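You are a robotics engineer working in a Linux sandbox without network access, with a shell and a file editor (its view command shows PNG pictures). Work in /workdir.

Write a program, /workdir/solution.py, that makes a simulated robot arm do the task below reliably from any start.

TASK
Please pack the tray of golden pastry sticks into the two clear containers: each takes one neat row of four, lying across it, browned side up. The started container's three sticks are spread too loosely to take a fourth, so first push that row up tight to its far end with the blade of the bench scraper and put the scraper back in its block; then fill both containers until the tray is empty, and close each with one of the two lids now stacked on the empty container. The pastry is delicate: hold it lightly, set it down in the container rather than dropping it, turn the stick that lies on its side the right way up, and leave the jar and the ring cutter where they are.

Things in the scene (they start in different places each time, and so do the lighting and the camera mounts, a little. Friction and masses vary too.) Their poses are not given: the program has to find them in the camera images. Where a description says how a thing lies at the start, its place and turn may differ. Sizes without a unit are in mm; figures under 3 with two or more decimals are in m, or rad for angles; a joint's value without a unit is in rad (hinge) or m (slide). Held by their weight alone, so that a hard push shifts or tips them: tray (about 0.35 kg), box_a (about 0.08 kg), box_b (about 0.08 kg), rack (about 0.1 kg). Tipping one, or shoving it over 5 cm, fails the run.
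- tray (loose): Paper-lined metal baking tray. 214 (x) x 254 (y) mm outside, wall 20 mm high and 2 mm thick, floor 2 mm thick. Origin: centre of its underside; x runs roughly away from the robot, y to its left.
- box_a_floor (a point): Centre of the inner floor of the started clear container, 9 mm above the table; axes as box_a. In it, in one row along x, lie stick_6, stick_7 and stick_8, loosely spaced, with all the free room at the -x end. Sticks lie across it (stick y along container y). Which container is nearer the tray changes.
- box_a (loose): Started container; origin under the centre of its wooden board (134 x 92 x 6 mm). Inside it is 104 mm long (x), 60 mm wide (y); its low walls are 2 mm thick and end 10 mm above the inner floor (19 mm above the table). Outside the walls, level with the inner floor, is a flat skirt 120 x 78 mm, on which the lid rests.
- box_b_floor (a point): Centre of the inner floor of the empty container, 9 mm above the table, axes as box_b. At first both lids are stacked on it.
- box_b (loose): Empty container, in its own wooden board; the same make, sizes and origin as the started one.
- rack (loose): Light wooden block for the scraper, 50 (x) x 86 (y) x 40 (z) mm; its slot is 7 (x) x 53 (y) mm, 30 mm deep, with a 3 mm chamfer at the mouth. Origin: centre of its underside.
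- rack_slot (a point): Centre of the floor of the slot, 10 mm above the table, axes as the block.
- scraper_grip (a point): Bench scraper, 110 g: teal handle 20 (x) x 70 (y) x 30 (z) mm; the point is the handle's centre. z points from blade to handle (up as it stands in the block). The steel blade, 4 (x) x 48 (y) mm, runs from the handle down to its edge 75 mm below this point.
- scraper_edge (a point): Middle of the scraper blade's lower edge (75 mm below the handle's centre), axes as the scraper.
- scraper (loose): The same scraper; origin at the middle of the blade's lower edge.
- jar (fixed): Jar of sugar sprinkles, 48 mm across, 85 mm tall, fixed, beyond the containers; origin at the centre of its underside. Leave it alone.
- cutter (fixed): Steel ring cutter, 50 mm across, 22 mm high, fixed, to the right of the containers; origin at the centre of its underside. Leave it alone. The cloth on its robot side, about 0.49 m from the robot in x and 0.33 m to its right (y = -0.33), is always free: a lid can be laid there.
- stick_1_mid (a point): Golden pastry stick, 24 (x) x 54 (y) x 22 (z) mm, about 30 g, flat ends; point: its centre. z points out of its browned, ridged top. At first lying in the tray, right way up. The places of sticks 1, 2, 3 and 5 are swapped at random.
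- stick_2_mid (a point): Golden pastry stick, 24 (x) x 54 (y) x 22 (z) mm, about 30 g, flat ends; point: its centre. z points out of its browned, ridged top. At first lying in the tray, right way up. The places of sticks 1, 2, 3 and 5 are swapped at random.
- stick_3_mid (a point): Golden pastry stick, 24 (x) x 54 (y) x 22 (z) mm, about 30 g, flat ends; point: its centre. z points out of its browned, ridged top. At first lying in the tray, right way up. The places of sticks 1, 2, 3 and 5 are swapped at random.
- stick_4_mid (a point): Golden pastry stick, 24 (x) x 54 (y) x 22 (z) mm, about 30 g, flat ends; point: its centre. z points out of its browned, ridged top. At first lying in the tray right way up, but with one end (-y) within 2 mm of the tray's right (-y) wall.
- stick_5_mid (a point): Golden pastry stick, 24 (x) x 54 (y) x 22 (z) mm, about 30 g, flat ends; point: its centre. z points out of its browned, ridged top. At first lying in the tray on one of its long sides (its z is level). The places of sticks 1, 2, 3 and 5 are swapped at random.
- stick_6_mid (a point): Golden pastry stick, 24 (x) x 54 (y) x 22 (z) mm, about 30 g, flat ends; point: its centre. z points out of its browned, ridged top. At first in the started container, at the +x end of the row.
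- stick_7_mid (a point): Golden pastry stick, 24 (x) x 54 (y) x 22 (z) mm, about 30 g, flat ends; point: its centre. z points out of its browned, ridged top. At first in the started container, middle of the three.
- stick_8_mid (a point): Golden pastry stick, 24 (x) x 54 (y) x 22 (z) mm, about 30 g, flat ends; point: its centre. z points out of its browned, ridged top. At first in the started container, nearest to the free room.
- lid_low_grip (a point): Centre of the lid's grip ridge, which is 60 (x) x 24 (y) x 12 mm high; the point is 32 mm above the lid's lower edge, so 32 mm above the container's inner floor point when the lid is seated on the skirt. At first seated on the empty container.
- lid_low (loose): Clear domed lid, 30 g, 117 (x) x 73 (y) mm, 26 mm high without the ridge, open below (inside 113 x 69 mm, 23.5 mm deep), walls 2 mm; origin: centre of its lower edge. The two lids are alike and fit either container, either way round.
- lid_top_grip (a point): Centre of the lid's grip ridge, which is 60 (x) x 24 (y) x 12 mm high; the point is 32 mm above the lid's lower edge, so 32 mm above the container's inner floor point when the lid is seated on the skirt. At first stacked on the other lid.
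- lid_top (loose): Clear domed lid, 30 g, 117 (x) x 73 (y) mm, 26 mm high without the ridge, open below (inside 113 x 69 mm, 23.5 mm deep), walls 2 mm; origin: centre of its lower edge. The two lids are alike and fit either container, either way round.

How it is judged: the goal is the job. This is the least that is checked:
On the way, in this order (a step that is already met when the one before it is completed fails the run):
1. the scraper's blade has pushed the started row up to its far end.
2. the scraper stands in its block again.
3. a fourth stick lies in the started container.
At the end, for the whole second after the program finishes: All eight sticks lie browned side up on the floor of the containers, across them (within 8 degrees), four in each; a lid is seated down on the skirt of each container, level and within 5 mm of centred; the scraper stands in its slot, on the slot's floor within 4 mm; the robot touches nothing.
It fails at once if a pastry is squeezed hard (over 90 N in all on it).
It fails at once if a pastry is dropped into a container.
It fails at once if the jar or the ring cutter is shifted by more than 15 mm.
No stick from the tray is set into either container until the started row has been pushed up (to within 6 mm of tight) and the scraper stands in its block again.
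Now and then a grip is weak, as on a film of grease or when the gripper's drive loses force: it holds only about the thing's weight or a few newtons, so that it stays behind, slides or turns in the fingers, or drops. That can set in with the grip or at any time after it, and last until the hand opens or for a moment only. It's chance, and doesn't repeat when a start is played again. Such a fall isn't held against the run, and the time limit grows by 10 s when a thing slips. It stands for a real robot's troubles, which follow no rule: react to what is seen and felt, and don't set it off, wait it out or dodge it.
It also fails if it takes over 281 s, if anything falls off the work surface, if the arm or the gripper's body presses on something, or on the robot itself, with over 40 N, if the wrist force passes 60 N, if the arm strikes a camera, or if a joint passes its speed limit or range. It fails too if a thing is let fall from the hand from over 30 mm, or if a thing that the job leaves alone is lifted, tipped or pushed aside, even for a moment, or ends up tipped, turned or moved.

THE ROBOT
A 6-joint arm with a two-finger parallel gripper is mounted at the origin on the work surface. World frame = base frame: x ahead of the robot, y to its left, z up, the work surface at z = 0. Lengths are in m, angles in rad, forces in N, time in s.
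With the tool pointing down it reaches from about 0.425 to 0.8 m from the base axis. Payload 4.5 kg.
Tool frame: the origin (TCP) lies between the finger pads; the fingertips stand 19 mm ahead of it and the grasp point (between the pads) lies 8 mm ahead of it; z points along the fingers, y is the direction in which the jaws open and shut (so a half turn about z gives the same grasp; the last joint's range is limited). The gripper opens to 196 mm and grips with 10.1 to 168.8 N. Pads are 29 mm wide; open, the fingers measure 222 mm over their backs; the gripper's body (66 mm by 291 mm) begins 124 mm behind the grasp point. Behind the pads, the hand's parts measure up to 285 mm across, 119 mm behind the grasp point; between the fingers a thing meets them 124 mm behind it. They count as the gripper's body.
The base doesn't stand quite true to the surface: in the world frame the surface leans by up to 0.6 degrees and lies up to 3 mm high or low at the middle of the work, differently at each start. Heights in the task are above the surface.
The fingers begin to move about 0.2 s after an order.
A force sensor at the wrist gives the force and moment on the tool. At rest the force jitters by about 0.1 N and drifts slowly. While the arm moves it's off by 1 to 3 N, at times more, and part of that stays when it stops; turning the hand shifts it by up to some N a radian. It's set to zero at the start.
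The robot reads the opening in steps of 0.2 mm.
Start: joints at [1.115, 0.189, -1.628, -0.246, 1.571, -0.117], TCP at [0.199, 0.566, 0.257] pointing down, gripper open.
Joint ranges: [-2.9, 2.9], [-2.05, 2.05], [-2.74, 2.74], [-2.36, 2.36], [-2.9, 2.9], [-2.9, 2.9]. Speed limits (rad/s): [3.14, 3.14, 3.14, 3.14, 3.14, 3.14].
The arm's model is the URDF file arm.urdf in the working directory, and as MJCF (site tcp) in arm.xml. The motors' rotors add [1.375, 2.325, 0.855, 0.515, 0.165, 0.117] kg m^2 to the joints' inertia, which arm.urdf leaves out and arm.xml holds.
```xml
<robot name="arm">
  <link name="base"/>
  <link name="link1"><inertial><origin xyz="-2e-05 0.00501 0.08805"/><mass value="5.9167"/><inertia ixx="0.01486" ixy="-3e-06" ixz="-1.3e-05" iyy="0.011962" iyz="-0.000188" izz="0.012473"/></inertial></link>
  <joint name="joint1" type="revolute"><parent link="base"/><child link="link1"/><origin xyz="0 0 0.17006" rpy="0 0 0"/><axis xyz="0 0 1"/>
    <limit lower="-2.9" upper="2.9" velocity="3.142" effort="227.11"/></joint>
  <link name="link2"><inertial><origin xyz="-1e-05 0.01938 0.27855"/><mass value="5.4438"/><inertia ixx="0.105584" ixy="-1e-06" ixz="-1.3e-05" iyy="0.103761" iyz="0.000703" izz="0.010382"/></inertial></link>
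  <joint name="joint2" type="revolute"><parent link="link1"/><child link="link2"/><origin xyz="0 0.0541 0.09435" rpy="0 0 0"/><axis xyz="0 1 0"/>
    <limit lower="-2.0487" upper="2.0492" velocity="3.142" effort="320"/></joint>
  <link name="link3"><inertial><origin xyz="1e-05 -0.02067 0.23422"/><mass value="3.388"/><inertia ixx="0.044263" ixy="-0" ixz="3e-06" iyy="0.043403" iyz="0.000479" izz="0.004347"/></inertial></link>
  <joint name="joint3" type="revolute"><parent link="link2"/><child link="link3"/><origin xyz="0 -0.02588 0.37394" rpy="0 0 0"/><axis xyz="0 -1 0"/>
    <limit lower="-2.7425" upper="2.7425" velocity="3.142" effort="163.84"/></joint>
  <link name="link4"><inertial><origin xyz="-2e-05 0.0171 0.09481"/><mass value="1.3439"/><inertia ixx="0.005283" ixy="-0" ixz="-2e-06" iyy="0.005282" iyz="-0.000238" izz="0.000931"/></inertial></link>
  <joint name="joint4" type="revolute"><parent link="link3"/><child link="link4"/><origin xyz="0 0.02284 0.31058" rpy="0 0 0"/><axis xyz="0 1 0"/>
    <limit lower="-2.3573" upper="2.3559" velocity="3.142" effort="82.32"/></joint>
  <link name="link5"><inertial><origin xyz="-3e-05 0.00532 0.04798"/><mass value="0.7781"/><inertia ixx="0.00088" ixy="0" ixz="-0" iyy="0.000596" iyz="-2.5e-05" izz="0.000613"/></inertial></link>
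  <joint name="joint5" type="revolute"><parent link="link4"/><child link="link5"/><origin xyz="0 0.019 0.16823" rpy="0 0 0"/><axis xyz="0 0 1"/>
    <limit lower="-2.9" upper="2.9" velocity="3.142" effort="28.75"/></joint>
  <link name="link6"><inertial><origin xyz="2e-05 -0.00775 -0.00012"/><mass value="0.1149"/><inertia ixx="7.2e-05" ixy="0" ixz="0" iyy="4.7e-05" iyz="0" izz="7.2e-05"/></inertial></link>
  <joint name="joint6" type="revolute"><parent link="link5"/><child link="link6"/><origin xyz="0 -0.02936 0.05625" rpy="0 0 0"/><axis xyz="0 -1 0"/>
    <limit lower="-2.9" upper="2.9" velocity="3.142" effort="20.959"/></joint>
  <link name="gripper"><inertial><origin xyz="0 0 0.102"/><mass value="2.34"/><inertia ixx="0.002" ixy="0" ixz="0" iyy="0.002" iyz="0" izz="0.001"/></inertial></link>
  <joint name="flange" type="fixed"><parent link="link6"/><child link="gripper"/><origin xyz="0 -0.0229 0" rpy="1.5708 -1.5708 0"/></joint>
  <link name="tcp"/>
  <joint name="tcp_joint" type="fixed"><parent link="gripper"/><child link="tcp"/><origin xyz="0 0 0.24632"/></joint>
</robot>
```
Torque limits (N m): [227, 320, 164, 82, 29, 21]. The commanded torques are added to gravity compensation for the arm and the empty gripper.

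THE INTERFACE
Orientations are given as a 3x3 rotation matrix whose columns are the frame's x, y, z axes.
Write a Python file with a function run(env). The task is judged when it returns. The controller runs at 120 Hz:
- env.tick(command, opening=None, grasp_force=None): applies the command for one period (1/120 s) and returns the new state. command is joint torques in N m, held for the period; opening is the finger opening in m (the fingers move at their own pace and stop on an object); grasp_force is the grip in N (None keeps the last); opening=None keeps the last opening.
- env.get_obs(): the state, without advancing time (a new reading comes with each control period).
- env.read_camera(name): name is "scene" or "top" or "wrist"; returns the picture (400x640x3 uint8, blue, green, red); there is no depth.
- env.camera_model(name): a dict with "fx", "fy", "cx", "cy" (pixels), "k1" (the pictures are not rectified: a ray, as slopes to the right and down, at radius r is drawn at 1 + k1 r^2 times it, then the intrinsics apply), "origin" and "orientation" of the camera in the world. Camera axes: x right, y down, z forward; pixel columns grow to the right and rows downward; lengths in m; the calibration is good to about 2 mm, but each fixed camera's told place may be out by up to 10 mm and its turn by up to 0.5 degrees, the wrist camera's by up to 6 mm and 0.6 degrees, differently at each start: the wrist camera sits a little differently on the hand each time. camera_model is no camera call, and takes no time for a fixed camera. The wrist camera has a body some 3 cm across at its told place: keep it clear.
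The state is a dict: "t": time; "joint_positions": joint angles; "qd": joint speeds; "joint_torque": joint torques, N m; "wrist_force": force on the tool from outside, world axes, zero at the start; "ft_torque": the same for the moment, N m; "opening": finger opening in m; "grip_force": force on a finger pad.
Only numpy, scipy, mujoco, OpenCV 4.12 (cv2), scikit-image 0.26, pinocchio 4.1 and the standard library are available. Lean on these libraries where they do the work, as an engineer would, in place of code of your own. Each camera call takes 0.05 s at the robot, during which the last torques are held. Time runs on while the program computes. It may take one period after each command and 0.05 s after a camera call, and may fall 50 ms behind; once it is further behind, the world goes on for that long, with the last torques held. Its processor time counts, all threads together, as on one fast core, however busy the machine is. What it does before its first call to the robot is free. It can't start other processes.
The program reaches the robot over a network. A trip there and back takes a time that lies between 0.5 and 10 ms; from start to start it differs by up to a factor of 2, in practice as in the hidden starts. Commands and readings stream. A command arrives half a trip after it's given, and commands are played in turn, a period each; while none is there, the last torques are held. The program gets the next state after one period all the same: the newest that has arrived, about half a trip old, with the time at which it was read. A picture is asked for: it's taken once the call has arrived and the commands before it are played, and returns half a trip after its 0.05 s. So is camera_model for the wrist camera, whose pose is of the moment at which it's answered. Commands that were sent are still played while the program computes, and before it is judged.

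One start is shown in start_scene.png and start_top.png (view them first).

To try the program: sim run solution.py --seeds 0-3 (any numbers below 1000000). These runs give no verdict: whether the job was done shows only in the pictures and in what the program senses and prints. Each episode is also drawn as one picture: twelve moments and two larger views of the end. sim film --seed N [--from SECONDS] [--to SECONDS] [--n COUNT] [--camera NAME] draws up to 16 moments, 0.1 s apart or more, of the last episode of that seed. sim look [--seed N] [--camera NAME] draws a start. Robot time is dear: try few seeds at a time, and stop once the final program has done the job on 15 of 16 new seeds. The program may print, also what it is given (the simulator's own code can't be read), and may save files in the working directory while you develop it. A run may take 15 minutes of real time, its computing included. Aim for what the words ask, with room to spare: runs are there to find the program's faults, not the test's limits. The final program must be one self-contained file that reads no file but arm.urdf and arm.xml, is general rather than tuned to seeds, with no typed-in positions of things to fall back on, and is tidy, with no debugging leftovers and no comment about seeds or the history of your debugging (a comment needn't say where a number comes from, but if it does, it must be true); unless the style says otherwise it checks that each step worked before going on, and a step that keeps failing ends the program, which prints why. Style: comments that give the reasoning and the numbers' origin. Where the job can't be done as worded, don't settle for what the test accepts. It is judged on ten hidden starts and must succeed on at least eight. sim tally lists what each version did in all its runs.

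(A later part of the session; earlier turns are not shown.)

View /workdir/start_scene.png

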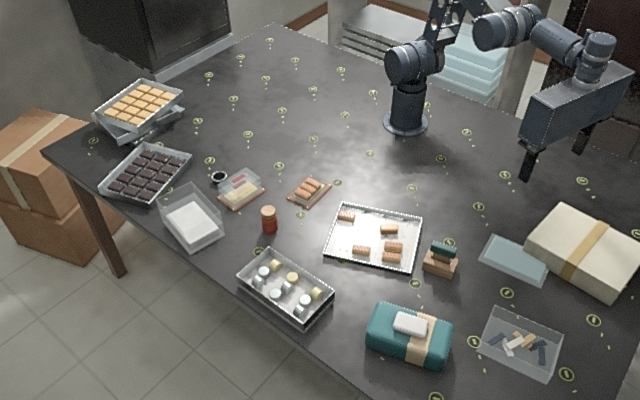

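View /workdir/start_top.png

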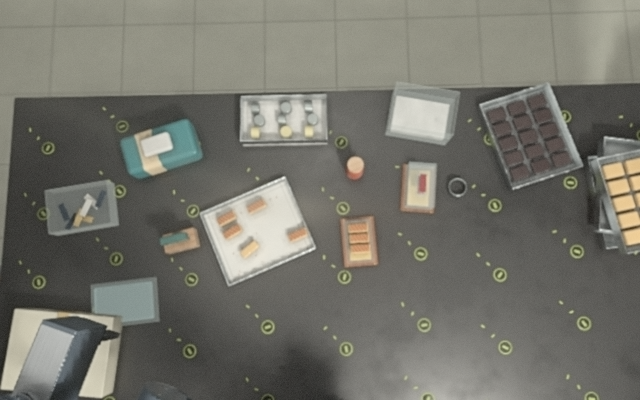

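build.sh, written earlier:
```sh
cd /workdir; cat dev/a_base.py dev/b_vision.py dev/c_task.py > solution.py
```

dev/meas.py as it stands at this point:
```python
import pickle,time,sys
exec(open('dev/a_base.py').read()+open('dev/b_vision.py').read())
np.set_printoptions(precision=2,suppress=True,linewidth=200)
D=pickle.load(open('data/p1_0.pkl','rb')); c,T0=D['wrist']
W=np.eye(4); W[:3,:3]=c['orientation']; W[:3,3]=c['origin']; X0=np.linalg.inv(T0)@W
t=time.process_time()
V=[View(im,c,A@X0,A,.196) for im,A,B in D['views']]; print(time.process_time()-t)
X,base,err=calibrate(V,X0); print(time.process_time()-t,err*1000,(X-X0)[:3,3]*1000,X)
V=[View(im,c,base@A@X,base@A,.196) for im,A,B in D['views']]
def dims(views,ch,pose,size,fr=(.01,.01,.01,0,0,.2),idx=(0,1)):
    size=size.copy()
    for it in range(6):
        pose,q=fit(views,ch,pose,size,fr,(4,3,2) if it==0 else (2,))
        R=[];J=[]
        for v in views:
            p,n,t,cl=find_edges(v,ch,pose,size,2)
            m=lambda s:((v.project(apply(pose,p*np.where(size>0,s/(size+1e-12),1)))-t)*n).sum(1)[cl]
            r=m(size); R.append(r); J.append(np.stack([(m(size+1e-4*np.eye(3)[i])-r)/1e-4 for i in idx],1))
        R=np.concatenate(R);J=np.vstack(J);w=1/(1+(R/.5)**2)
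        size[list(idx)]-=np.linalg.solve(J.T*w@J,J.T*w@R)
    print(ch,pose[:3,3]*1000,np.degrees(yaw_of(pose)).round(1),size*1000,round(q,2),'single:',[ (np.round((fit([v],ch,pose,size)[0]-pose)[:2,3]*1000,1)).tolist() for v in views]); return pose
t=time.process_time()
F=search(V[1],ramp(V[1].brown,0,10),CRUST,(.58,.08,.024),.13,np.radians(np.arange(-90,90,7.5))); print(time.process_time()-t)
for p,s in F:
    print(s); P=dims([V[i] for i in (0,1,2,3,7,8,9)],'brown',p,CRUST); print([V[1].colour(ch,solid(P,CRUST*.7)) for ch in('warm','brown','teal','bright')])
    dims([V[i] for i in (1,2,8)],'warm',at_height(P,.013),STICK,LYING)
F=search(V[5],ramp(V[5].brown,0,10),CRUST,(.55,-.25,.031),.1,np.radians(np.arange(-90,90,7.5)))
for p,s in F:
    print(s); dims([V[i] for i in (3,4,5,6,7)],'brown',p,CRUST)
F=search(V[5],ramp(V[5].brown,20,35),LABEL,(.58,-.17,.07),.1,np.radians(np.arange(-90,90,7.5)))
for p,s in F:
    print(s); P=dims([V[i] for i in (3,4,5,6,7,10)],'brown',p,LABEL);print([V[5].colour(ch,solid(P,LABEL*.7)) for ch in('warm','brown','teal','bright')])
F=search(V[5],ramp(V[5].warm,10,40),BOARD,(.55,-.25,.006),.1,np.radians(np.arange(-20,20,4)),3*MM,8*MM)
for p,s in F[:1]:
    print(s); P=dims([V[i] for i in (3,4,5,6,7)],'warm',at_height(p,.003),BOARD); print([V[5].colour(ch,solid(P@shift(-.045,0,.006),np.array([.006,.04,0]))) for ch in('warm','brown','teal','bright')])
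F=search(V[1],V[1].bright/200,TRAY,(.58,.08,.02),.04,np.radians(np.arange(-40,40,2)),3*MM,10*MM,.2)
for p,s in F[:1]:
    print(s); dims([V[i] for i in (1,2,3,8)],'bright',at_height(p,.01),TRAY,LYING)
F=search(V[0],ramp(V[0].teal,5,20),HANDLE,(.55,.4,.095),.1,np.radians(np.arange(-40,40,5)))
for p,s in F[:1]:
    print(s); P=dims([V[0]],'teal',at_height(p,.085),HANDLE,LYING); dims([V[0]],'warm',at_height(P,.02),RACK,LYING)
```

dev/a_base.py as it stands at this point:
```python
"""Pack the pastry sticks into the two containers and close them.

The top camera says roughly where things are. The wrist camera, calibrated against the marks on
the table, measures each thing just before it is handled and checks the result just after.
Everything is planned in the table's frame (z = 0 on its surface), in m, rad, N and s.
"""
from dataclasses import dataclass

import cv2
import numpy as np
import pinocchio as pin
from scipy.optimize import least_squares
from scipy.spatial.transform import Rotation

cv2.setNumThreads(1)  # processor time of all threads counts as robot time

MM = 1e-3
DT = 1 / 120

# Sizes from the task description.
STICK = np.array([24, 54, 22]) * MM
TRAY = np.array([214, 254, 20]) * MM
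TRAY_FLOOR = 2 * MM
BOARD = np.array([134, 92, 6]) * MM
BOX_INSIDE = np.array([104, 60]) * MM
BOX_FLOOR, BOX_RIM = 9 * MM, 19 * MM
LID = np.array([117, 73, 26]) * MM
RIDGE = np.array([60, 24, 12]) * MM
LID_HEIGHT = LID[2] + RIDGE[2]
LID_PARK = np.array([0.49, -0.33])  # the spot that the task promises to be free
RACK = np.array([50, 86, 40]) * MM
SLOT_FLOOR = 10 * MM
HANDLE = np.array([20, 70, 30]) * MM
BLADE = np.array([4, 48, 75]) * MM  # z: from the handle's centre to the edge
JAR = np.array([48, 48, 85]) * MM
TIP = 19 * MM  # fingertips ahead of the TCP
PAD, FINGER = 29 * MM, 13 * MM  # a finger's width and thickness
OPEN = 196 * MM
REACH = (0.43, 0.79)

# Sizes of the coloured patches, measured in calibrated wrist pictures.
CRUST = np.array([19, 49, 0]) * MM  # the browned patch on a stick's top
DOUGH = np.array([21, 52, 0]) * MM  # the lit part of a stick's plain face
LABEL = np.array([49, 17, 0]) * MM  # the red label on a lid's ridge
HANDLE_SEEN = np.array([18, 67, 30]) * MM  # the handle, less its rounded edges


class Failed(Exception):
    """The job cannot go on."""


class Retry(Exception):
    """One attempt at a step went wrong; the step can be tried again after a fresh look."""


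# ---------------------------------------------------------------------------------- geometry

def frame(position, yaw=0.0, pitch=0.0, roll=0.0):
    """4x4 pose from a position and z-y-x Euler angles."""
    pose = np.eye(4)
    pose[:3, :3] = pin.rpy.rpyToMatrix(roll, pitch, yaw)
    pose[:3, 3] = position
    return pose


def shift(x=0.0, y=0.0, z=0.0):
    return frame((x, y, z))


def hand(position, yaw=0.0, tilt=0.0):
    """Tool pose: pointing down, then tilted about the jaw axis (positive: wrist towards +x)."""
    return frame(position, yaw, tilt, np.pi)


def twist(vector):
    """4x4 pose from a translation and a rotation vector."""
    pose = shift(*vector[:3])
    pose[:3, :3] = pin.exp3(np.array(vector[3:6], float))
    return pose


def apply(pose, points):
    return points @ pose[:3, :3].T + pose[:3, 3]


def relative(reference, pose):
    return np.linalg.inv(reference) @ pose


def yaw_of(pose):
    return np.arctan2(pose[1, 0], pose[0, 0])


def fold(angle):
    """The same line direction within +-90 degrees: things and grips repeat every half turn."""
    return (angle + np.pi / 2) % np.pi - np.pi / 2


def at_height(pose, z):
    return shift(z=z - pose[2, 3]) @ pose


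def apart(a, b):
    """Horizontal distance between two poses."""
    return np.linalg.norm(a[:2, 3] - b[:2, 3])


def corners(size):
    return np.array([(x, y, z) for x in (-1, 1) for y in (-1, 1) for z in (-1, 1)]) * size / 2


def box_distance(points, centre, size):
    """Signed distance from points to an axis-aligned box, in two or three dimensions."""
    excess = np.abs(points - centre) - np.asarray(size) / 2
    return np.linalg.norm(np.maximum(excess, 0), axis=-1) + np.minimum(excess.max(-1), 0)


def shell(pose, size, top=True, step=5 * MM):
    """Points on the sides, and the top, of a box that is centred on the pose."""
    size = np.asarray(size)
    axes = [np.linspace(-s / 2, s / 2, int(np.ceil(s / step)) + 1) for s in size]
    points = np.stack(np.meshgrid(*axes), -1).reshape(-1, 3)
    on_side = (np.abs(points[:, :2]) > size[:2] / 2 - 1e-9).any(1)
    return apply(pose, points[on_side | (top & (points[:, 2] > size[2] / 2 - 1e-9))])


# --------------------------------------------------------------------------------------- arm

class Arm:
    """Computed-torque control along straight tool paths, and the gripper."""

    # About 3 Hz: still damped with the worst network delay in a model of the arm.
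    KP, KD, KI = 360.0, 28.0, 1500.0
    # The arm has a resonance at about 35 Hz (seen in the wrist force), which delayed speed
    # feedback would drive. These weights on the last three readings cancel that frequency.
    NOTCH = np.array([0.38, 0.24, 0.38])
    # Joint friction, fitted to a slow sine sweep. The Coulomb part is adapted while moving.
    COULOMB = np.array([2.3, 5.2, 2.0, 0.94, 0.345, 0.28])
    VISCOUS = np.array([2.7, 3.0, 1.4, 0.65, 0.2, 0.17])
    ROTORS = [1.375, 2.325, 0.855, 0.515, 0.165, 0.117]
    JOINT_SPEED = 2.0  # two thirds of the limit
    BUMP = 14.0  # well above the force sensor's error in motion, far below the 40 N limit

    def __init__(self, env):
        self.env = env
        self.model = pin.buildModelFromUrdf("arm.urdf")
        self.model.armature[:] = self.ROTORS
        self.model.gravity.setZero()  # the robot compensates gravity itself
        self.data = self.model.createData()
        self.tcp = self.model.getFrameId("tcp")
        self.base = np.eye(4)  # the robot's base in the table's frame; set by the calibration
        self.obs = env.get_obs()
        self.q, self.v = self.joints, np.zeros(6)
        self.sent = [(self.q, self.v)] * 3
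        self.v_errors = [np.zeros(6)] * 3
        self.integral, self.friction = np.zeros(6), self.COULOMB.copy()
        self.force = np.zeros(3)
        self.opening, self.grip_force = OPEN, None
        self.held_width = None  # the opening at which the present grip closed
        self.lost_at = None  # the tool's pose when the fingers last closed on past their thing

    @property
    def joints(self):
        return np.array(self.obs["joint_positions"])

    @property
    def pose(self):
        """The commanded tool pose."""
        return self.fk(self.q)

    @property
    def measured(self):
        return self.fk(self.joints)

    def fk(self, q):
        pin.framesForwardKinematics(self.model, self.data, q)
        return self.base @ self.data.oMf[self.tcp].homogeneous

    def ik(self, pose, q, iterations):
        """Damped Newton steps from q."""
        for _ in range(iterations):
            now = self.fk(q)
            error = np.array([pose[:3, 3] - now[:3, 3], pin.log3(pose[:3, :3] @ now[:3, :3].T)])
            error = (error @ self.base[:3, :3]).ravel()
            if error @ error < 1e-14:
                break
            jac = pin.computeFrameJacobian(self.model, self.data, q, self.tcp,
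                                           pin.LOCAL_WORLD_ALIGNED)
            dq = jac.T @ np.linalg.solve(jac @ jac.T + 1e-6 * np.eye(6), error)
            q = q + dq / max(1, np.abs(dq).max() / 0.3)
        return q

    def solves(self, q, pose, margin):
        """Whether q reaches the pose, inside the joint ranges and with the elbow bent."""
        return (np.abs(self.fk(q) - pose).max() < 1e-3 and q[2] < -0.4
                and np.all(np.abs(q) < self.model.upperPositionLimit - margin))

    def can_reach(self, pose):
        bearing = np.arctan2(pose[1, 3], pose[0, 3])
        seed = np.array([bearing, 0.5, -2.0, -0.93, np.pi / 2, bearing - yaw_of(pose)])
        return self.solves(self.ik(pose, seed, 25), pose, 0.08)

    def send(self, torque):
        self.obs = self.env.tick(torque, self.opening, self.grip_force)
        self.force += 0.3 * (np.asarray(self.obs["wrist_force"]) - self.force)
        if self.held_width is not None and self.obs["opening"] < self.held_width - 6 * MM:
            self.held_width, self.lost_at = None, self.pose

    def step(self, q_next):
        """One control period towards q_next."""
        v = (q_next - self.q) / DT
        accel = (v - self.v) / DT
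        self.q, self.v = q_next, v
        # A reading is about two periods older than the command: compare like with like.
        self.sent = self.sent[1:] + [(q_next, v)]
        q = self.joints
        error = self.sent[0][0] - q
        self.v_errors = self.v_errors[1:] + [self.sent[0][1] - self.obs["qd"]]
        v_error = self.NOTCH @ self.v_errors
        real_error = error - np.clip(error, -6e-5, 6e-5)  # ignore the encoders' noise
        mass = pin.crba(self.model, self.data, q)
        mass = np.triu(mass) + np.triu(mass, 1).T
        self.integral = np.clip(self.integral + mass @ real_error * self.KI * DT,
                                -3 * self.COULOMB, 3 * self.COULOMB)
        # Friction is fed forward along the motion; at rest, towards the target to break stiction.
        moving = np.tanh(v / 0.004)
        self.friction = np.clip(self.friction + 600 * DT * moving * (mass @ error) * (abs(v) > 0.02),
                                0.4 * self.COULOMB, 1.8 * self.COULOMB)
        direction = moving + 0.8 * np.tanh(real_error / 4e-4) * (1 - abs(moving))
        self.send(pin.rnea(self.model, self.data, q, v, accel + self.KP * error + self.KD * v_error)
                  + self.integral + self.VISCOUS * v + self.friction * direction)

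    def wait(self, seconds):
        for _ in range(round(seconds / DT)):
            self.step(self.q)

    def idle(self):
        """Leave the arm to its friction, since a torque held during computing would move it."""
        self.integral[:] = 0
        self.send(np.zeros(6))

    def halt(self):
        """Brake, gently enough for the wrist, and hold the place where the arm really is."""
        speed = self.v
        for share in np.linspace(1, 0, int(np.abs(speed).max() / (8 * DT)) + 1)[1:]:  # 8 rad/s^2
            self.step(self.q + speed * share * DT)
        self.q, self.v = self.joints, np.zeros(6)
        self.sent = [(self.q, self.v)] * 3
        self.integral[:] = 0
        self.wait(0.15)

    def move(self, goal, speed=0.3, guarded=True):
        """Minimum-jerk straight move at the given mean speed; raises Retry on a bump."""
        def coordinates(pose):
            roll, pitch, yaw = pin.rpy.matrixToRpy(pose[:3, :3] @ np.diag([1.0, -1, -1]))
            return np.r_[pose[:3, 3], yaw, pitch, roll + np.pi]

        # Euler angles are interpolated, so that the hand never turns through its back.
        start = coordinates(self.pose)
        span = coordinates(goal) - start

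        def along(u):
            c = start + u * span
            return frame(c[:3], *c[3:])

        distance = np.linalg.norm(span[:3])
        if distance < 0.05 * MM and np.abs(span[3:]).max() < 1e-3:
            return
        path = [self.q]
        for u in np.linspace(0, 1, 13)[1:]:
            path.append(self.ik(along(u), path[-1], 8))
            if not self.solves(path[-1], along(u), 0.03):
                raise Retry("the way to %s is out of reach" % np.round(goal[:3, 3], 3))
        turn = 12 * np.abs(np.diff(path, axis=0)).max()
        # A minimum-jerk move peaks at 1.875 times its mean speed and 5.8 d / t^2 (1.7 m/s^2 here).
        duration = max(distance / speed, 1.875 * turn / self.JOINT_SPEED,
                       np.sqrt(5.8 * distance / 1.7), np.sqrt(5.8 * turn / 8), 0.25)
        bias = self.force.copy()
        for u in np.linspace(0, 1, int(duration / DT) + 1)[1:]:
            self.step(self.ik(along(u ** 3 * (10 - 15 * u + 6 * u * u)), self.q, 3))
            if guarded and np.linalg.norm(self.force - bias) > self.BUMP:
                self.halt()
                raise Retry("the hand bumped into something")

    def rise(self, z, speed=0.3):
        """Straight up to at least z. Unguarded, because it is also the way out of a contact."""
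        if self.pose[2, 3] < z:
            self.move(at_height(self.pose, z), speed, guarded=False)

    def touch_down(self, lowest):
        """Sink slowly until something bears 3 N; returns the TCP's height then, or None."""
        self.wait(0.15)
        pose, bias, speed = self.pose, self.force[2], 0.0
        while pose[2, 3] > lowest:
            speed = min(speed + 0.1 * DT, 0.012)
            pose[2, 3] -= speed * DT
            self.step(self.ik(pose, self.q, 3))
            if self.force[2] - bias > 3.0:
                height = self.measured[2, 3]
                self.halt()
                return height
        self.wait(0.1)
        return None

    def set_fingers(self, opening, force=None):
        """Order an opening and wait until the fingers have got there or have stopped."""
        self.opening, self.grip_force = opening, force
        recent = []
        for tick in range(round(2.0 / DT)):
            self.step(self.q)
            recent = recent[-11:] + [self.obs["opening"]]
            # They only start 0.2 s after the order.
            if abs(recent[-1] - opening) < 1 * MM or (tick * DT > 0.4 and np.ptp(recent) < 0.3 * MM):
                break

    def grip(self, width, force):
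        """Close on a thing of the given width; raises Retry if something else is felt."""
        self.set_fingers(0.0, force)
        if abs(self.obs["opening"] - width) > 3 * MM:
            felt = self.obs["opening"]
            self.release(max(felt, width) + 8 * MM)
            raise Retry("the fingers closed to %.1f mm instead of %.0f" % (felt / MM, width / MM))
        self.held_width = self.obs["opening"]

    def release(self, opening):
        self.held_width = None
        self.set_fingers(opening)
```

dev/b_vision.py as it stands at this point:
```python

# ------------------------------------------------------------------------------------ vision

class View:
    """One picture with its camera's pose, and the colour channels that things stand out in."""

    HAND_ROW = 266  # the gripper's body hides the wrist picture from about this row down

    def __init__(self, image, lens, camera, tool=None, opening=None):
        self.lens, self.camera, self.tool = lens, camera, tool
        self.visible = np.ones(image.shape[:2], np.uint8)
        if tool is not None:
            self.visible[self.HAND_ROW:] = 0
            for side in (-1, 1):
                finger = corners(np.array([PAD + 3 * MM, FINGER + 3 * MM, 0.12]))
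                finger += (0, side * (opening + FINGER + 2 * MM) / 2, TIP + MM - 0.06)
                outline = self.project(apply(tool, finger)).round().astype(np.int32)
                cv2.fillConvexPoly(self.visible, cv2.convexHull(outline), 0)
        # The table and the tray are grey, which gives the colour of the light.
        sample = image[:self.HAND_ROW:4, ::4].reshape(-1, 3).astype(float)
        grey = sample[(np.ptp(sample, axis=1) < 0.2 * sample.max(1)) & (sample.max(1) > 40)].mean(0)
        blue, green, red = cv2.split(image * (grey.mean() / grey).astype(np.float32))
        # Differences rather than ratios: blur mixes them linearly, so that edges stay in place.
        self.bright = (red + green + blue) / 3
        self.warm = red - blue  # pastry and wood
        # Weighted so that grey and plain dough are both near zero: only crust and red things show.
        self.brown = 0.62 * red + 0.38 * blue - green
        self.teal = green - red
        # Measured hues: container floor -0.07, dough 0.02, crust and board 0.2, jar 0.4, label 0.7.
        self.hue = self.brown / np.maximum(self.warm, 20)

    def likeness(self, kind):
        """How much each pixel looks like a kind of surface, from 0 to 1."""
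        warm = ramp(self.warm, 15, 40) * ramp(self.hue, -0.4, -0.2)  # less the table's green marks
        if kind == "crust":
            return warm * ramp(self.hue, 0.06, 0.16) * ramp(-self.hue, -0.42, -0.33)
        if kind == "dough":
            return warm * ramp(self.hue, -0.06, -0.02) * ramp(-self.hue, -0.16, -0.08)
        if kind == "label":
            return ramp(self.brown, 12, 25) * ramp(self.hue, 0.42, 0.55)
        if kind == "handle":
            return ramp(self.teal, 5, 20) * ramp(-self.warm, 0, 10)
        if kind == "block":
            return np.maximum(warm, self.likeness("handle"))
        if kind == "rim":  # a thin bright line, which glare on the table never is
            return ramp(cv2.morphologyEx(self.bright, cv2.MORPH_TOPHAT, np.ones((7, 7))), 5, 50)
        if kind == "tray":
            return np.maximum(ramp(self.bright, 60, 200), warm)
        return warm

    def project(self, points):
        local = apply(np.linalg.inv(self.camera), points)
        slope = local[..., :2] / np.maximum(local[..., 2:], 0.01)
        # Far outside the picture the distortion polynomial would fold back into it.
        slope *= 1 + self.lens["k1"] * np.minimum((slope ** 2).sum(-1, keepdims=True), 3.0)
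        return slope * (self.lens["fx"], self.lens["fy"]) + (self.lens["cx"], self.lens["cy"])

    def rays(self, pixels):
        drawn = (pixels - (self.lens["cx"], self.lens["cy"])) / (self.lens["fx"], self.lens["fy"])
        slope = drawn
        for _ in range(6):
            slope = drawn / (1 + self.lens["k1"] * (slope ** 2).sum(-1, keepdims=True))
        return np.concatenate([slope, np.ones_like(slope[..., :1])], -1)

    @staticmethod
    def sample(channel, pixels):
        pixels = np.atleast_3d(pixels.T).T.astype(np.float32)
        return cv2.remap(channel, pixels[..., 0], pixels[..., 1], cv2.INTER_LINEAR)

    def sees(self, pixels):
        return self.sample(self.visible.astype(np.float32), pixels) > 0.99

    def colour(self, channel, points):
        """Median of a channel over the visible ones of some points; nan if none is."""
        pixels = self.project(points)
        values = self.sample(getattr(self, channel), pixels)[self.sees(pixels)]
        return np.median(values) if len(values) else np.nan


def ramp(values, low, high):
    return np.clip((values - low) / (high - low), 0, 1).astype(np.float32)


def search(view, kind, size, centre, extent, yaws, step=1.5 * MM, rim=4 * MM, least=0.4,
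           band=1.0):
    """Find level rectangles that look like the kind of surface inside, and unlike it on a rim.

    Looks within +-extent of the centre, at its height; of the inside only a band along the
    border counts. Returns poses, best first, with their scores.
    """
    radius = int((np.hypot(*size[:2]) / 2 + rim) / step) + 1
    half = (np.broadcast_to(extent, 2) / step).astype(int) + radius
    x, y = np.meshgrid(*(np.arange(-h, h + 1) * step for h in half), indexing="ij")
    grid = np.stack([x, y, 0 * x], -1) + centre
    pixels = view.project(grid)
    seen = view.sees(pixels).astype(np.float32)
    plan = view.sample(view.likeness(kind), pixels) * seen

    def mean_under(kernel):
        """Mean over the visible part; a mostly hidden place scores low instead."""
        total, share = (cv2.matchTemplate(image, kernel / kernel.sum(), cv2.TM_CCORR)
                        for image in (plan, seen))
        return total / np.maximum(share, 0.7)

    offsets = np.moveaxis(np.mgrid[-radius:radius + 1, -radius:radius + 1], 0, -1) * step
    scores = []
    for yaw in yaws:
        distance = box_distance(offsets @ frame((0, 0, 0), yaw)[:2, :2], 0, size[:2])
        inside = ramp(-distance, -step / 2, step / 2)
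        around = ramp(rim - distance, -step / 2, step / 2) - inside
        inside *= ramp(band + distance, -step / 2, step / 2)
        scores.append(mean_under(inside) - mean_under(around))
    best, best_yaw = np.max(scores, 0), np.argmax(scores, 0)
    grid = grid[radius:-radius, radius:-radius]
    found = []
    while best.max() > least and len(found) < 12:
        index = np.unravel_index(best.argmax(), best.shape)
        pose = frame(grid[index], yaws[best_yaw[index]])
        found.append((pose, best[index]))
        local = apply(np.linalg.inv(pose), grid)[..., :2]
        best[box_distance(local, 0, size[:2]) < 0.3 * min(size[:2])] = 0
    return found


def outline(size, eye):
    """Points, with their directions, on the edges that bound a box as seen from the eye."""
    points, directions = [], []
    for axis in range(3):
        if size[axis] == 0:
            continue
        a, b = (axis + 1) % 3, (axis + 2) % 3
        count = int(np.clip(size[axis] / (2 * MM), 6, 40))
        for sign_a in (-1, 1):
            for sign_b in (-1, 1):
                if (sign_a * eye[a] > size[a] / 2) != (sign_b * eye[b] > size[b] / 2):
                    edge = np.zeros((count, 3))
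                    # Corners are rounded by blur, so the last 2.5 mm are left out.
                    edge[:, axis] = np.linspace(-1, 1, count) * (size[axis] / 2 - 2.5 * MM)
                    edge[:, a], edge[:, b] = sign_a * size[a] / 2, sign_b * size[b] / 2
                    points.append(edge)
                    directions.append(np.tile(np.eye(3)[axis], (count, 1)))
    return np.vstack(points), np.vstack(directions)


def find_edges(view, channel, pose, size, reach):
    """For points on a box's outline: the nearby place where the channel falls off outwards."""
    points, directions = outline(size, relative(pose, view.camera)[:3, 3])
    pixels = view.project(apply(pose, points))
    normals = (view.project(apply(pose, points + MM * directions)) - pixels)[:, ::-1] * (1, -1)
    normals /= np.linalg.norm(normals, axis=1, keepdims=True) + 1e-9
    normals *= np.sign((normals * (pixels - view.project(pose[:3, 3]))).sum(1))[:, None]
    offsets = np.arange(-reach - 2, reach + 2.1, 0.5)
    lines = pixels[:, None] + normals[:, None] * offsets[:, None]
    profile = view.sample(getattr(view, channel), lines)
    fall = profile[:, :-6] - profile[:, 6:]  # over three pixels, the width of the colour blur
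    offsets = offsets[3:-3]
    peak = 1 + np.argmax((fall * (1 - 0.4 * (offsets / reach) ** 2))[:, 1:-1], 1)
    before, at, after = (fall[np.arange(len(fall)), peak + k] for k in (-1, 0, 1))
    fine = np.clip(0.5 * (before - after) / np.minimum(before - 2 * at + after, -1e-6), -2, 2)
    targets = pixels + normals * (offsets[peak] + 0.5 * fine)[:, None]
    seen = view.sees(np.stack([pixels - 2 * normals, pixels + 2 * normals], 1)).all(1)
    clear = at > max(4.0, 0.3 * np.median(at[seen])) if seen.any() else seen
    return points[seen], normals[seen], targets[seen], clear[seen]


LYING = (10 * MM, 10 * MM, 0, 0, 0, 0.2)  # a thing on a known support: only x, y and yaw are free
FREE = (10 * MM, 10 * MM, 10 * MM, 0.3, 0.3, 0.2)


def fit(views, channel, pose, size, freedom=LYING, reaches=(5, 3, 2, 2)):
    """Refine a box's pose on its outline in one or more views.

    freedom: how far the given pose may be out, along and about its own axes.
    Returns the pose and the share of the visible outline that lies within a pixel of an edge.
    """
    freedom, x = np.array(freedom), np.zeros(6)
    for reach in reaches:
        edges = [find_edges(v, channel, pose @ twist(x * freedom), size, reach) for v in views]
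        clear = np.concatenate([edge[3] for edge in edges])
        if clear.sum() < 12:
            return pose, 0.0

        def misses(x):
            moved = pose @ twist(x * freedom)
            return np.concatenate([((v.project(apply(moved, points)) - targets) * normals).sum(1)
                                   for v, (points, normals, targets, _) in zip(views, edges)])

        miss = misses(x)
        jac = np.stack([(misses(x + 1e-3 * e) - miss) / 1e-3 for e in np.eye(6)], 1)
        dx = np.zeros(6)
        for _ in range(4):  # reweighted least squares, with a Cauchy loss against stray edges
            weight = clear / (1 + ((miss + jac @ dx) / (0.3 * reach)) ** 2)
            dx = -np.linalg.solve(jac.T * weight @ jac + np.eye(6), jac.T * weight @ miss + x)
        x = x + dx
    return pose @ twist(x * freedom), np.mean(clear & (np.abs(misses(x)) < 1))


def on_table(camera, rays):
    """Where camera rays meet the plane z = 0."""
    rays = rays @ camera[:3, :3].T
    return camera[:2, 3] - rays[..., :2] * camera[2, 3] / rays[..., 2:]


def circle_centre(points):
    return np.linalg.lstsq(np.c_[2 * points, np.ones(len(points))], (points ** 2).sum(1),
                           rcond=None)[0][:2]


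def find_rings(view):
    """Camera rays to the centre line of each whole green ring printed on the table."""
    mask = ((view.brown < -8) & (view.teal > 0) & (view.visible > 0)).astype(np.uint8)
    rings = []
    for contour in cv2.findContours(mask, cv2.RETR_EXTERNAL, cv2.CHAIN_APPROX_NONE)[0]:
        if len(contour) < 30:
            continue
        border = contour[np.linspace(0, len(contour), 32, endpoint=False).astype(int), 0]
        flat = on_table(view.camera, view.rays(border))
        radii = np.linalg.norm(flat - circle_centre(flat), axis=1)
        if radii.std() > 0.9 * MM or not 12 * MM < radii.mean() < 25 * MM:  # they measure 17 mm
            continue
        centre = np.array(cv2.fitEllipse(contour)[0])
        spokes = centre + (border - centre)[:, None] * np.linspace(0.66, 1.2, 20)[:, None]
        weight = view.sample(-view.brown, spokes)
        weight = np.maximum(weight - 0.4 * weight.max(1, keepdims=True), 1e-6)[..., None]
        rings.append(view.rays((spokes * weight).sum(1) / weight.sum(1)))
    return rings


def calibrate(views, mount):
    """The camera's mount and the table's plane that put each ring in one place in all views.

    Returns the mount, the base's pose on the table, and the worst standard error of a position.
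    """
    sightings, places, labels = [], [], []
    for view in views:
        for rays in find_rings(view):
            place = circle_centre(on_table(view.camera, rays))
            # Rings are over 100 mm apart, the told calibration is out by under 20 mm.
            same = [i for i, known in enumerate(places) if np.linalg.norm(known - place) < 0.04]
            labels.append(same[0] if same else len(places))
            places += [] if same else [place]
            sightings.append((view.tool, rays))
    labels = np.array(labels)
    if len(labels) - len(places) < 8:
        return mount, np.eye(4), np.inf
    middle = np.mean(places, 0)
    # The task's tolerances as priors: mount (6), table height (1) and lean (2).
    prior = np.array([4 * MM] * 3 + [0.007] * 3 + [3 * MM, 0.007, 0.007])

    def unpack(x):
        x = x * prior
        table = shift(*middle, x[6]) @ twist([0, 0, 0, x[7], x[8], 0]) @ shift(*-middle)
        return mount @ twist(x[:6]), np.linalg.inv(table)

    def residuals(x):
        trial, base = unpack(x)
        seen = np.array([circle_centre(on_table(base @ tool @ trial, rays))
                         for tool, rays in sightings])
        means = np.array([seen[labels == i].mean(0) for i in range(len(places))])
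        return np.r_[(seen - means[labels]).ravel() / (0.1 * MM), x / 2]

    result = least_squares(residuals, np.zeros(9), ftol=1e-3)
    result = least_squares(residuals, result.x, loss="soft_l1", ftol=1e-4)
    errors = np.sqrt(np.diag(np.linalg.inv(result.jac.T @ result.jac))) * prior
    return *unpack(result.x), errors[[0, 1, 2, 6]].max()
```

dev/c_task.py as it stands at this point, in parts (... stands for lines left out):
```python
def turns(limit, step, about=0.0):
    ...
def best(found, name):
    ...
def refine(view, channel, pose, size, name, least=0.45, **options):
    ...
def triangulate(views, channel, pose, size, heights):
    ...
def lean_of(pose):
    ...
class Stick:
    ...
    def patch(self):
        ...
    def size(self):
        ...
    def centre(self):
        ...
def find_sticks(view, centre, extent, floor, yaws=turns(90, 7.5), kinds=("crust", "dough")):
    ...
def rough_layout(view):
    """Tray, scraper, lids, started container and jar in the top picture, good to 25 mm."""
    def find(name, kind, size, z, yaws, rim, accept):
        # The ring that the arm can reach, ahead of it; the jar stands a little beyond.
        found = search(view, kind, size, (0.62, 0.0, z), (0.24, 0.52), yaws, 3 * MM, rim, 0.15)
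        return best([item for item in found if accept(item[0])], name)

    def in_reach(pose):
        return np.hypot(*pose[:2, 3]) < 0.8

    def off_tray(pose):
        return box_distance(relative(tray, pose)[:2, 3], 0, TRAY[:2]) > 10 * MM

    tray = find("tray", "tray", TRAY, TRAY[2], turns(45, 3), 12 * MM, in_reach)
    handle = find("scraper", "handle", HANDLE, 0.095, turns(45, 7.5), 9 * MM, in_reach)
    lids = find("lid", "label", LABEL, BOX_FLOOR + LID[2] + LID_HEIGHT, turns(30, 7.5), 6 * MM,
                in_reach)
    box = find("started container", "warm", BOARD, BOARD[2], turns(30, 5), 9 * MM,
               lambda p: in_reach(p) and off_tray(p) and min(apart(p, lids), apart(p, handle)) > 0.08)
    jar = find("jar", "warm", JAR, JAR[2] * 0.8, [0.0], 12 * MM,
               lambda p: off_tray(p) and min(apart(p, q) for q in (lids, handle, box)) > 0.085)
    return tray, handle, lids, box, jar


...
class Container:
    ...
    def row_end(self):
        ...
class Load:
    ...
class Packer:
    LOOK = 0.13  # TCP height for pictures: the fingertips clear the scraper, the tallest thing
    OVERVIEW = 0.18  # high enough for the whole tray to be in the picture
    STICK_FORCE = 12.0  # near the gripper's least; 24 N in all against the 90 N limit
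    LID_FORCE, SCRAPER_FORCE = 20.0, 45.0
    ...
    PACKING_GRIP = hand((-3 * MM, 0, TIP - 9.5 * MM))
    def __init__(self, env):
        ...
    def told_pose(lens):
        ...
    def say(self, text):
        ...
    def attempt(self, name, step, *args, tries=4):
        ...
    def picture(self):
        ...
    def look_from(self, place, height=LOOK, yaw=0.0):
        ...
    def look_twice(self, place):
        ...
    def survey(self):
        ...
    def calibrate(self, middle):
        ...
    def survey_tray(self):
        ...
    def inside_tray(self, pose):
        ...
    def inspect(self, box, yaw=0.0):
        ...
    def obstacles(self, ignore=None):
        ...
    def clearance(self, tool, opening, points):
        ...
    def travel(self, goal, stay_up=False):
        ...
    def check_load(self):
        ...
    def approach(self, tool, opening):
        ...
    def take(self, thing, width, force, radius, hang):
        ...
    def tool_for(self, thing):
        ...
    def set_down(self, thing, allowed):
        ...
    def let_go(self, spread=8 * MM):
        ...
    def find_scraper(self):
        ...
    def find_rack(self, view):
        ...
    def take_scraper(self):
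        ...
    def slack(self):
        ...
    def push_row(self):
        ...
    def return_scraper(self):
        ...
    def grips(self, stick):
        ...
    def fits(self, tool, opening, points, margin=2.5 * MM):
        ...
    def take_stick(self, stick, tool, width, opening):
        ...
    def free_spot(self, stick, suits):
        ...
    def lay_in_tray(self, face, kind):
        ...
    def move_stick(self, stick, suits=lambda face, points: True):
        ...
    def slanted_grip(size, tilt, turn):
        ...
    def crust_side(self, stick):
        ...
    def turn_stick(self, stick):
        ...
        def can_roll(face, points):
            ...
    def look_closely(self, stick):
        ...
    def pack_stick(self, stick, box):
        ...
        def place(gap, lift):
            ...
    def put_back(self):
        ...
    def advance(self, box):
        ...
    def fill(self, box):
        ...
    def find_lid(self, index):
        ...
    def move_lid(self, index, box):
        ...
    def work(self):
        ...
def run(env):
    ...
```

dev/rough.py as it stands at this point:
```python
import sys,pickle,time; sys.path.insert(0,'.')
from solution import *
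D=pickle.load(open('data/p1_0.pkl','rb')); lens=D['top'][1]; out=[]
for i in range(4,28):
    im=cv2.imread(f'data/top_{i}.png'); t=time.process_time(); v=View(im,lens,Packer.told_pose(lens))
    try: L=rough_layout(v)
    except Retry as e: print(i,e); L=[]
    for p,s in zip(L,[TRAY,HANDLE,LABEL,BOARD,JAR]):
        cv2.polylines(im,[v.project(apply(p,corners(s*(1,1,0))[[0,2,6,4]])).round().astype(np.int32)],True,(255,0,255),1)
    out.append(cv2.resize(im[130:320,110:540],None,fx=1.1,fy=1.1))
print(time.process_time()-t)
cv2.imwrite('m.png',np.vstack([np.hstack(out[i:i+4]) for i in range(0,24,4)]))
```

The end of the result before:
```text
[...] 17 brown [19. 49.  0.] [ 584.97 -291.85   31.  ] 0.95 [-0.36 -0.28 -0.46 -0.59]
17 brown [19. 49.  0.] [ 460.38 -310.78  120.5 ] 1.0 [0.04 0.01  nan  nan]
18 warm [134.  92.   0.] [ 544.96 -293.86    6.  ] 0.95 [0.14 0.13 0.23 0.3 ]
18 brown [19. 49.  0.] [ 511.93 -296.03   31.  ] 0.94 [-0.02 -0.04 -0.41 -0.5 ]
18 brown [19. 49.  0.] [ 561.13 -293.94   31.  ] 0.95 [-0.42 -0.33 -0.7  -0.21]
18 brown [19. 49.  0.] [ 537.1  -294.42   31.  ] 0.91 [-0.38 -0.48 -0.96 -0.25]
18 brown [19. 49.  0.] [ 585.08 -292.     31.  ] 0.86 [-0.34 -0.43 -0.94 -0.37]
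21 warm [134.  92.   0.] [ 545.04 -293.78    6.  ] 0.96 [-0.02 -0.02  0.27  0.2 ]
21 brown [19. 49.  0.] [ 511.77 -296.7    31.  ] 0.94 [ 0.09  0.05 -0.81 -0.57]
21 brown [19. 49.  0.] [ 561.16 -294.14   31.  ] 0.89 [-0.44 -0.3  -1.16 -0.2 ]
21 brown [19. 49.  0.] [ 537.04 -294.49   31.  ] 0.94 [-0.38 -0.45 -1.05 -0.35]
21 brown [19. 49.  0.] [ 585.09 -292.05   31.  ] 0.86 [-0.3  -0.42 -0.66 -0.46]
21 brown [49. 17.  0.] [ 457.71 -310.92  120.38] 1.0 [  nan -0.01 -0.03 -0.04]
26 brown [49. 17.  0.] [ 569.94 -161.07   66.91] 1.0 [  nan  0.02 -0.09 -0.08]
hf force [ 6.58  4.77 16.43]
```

```bash
cd /workdir; python3 - <<'EOF'
def sub(s,a,b):
    assert s.count(a)==1,(s.count(a),a); return s.replace(a,b)
a=open('dev/a_base.py').read()
a=sub(a,"LID_PARK = np.array([0.49, -0.33])  # the spot that the task promises to be free","LID_PARK = np.array([0.49, -0.33])  # where the task suggests laying a lid")
a=sub(a,"JAR = np.array([48, 48, 85]) * MM\n","JAR = np.array([48, 48, 85]) * MM\nCUTTER = np.array([50, 50, 22]) * MM\n")
i=a.index("# Sizes of the coloured"); j=a.index("\n\nclass Failed")
a=a[:i]+'''# Sizes as they show in calibrated wrist pictures, where blur makes bright things a little larger.
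CRUST = np.array([18.7, 48, 0]) * MM  # the browned patch on a stick's top
DOUGH = np.array([22.5, 53, 0]) * MM  # a stick's plain face
LABEL = np.array([49, 17, 0]) * MM  # the red label on a lid's ridge
TRAY_TOP = np.array([218, 258, 0]) * MM
BOARD_TOP = np.array([134.4, 92.6, 0]) * MM
RACK_TOP = np.array([51.7, 88.2, 0]) * MM
HANDLE_SEEN = np.array([18.4, 67, 30]) * MM  # less its rounded edges
'''+a[j:]
a=sub(a,'''    BUMP = 14.0  # well above the force sensor's error in motion, far below the 40 N limit
''','''    # Forces that count as a bump: above the sensor's error and the hand's inertia at that pace.
    BUMP_SLOW, BUMP_FAST = 7.0, 15.0
''')
a=sub(a,'''        self.held_width = None  # the opening at which the present grip closed
        self.lost_at = None  # the tool's pose when the fingers last closed on past their thing
''','''        self.held_width = None  # the opening at which the present grip closed
        self.lost_at = None  # the tool's pose when the last thing slipped out
''')
a=sub(a,'''        if self.held_width is not None and self.obs["opening"] < self.held_width - 6 * MM:
            self.held_width, self.lost_at = None, self.pose
''','')
a=sub(a,'''    def move(self, goal,''','''    def check_grip(self):
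        """Stop if the fingers have closed on past the thing that they held."""
        if self.held_width is not None and self.obs["opening"] < self.held_width - 4 * MM:
            self.held_width, self.lost_at = None, self.pose
            self.halt()
            raise Retry("it slipped out of the fingers")

    def move(self, goal,''')
a=sub(a,'''        bias = self.force.copy()
        for u in''','''        bias, bump = self.force.copy(), self.BUMP_SLOW if speed < 0.05 else self.BUMP_FAST
        for u in''')
a=sub(a,'''            if guarded and np.linalg.norm(self.force - bias) > self.BUMP:''','''            self.check_grip()
            if guarded and np.linalg.norm(self.force - bias) > bump:''')
a=sub(a,'''            if self.force[2] - bias > 3.0:''','''            self.check_grip()
            if self.force[2] - bias > 3.0:''')
open('dev/a_base.py','w').write(a)

b=open('dev/b_vision.py').read()
b=sub(b,'''        if kind == "tray":''','''        if kind == "cutter":  # colourless fine detail: its bright rim beside its dark wall
            detail = np.abs(self.bright - cv2.medianBlur(self.bright.astype(np.uint8), 15))
            return ramp(detail, 4, 20) * ramp(-np.abs(self.warm), -14, -7)
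        if kind == "tray":''')
b=sub(b,'''        inside = ramp(-distance''','''        if kind == "cutter":  # the one round thing
            distance = np.linalg.norm(offsets, axis=-1) - size[0] / 2
        inside = ramp(-distance''')
open('dev/b_vision.py','w').write(b)

c=open('dev/c_task.py').read()
c=sub(c,'"""Tray, scraper, lids, started container and jar in the top picture, good to 25 mm."""\n    def find(name, kind, size, z, yaws, rim, accept):','"""The things\' poses in the top picture, good to the 25 mm of that camera\'s told pose."""\n    def find(name, kind, size, z, yaws, rim, accept, band=1.0):')
c=sub(c,'''(0.24, 0.52), yaws, 3 * MM, rim, 0.15)''','''(0.24, 0.52), yaws, 3 * MM, rim, 0.1, band)''')
c=sub(c,'''    return tray, handle, lids, box, jar
''','''    cutter = find("cutter", "cutter", CUTTER + 8 * MM, CUTTER[2] / 2, [0.0], 9 * MM,
                  lambda p: p[1, 3] < min(lids[1, 3], box[1, 3]) and np.hypot(*p[:2, 3]) < 0.86
                  and min(apart(p, lids), apart(p, box)) > 0.07, band=14 * MM)
    return tray, handle, lids, box, jar, cutter
''')
open('dev/c_task.py','w').write(c)
EOF
sh dev/build.sh; sed -i 's/BOARD,JAR\]/BOARD,JAR,CUTTER*1.3]/; s/    out.append/    print(i,[np.round(p[:2,3],2).tolist() for p in L])\n    out.append/; s/110:540/130:560/' dev/rough.py; python3 dev/rough.py
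```

View /workdir/m.png

```text
4 [[0.5, 0.1], [0.64, 0.32], [0.42, -0.15], [0.56, -0.29], [0.73, -0.01], [0.59, -0.42]]
5 [[0.55, 0.21], [0.48, 0.42], [0.48, -0.22], [0.53, -0.08], [0.71, -0.05], [0.61, -0.32]]
6 [[0.45, 0.29], [0.49, 0.49], [0.6, -0.29], [0.53, -0.12], [0.7, 0.02], [0.62, -0.4]]
7 [[0.58, 0.09], [0.55, 0.4], [0.62, -0.21], [0.45, -0.21], [0.73, -0.01], [0.64, -0.4]]
8 [[0.54, 0.29], [0.5, 0.52], [0.49, -0.16], [0.62, 0.04], [0.73, 0.0], [0.57, -0.32]]
9 [[0.47, 0.1], [0.43, 0.32], [0.52, -0.3], [0.5, -0.14], [0.72, -0.03], [0.66, -0.36]]
10 [[0.52, 0.17], [0.55, 0.45], [0.64, -0.14], [0.45, -0.15], [0.77, -0.04], [0.63, -0.36]]
11 [[0.59, 0.16], [0.54, 0.43], [0.62, -0.33], [0.48, -0.1], [0.72, -0.01], [0.59, -0.48]]
12 [[0.61, 0.14], [0.57, 0.43], [0.62, -0.12], [0.46, -0.11], [0.71, -0.02], [0.58, -0.35]]
13 [[0.55, 0.21], [0.55, 0.45], [0.6, 0.0], [0.57, -0.29], [0.74, 0.03], [0.68, -0.4]]
14 [[0.51, 0.21], [0.53, 0.42], [0.44, -0.26], [0.56, -0.1], [0.74, 0.05], [0.65, -0.33]]
15 [[0.55, 0.12], [0.54, 0.43], [0.59, -0.33], [0.61, -0.15], [0.73, -0.04], [0.58, -0.43]]
16 [[0.59, 0.18], [0.53, 0.39], [0.65, -0.14], [0.45, -0.11], [0.73, -0.03], [0.67, -0.38]]
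17 [[0.49, 0.19], [0.53, 0.44], [0.47, -0.35], [0.53, -0.2], [0.67, -0.01], [0.62, -0.38]]
18 [[0.61, 0.12], [0.58, 0.44], [0.66, -0.23], [0.47, -0.2], [0.76, -0.06], [0.68, -0.36]]
19 [[0.61, 0.14], [0.45, 0.31], [0.57, -0.27], [0.52, -0.06], [0.75, -0.04], [0.64, -0.38]]
20 [[0.49, 0.18], [0.58, 0.4], [0.61, -0.3], [0.55, -0.03], [0.72, -0.01], [0.5, -0.45]]
21 [[0.57, 0.29], [0.4, 0.45], [0.44, -0.08], [0.61, -0.02], [0.73, 0.0], [0.62, -0.35]]
22 [[0.44, 0.22], [0.62, 0.3], [0.51, -0.13], [0.45, 0.02], [0.67, -0.05], [0.65, -0.39]]
23 [[0.47, 0.26], [0.64, 0.3], [0.46, 0.03], [0.56, -0.17], [0.7, -0.05], [0.64, -0.34]]
24 [[0.45, 0.21], [0.53, 0.42], [0.56, -0.12], [0.44, -0.32], [0.7, -0.05], [0.6, -0.38]]
25 [[0.56, 0.07], [0.6, 0.33], [0.52, -0.14], [0.43, -0.33], [0.72, 0.0], [0.69, -0.37]]
26 [[0.6, 0.23], [0.41, 0.3], [0.57, -0.25], [0.5, 0.01], [0.68, -0.04], [0.67, -0.36]]
27 [[0.49, 0.12], [0.55, 0.4], [0.66, -0.13], [0.5, -0.21], [0.7, 0.0], [0.61, -0.36]]
0.44628003300000074
```

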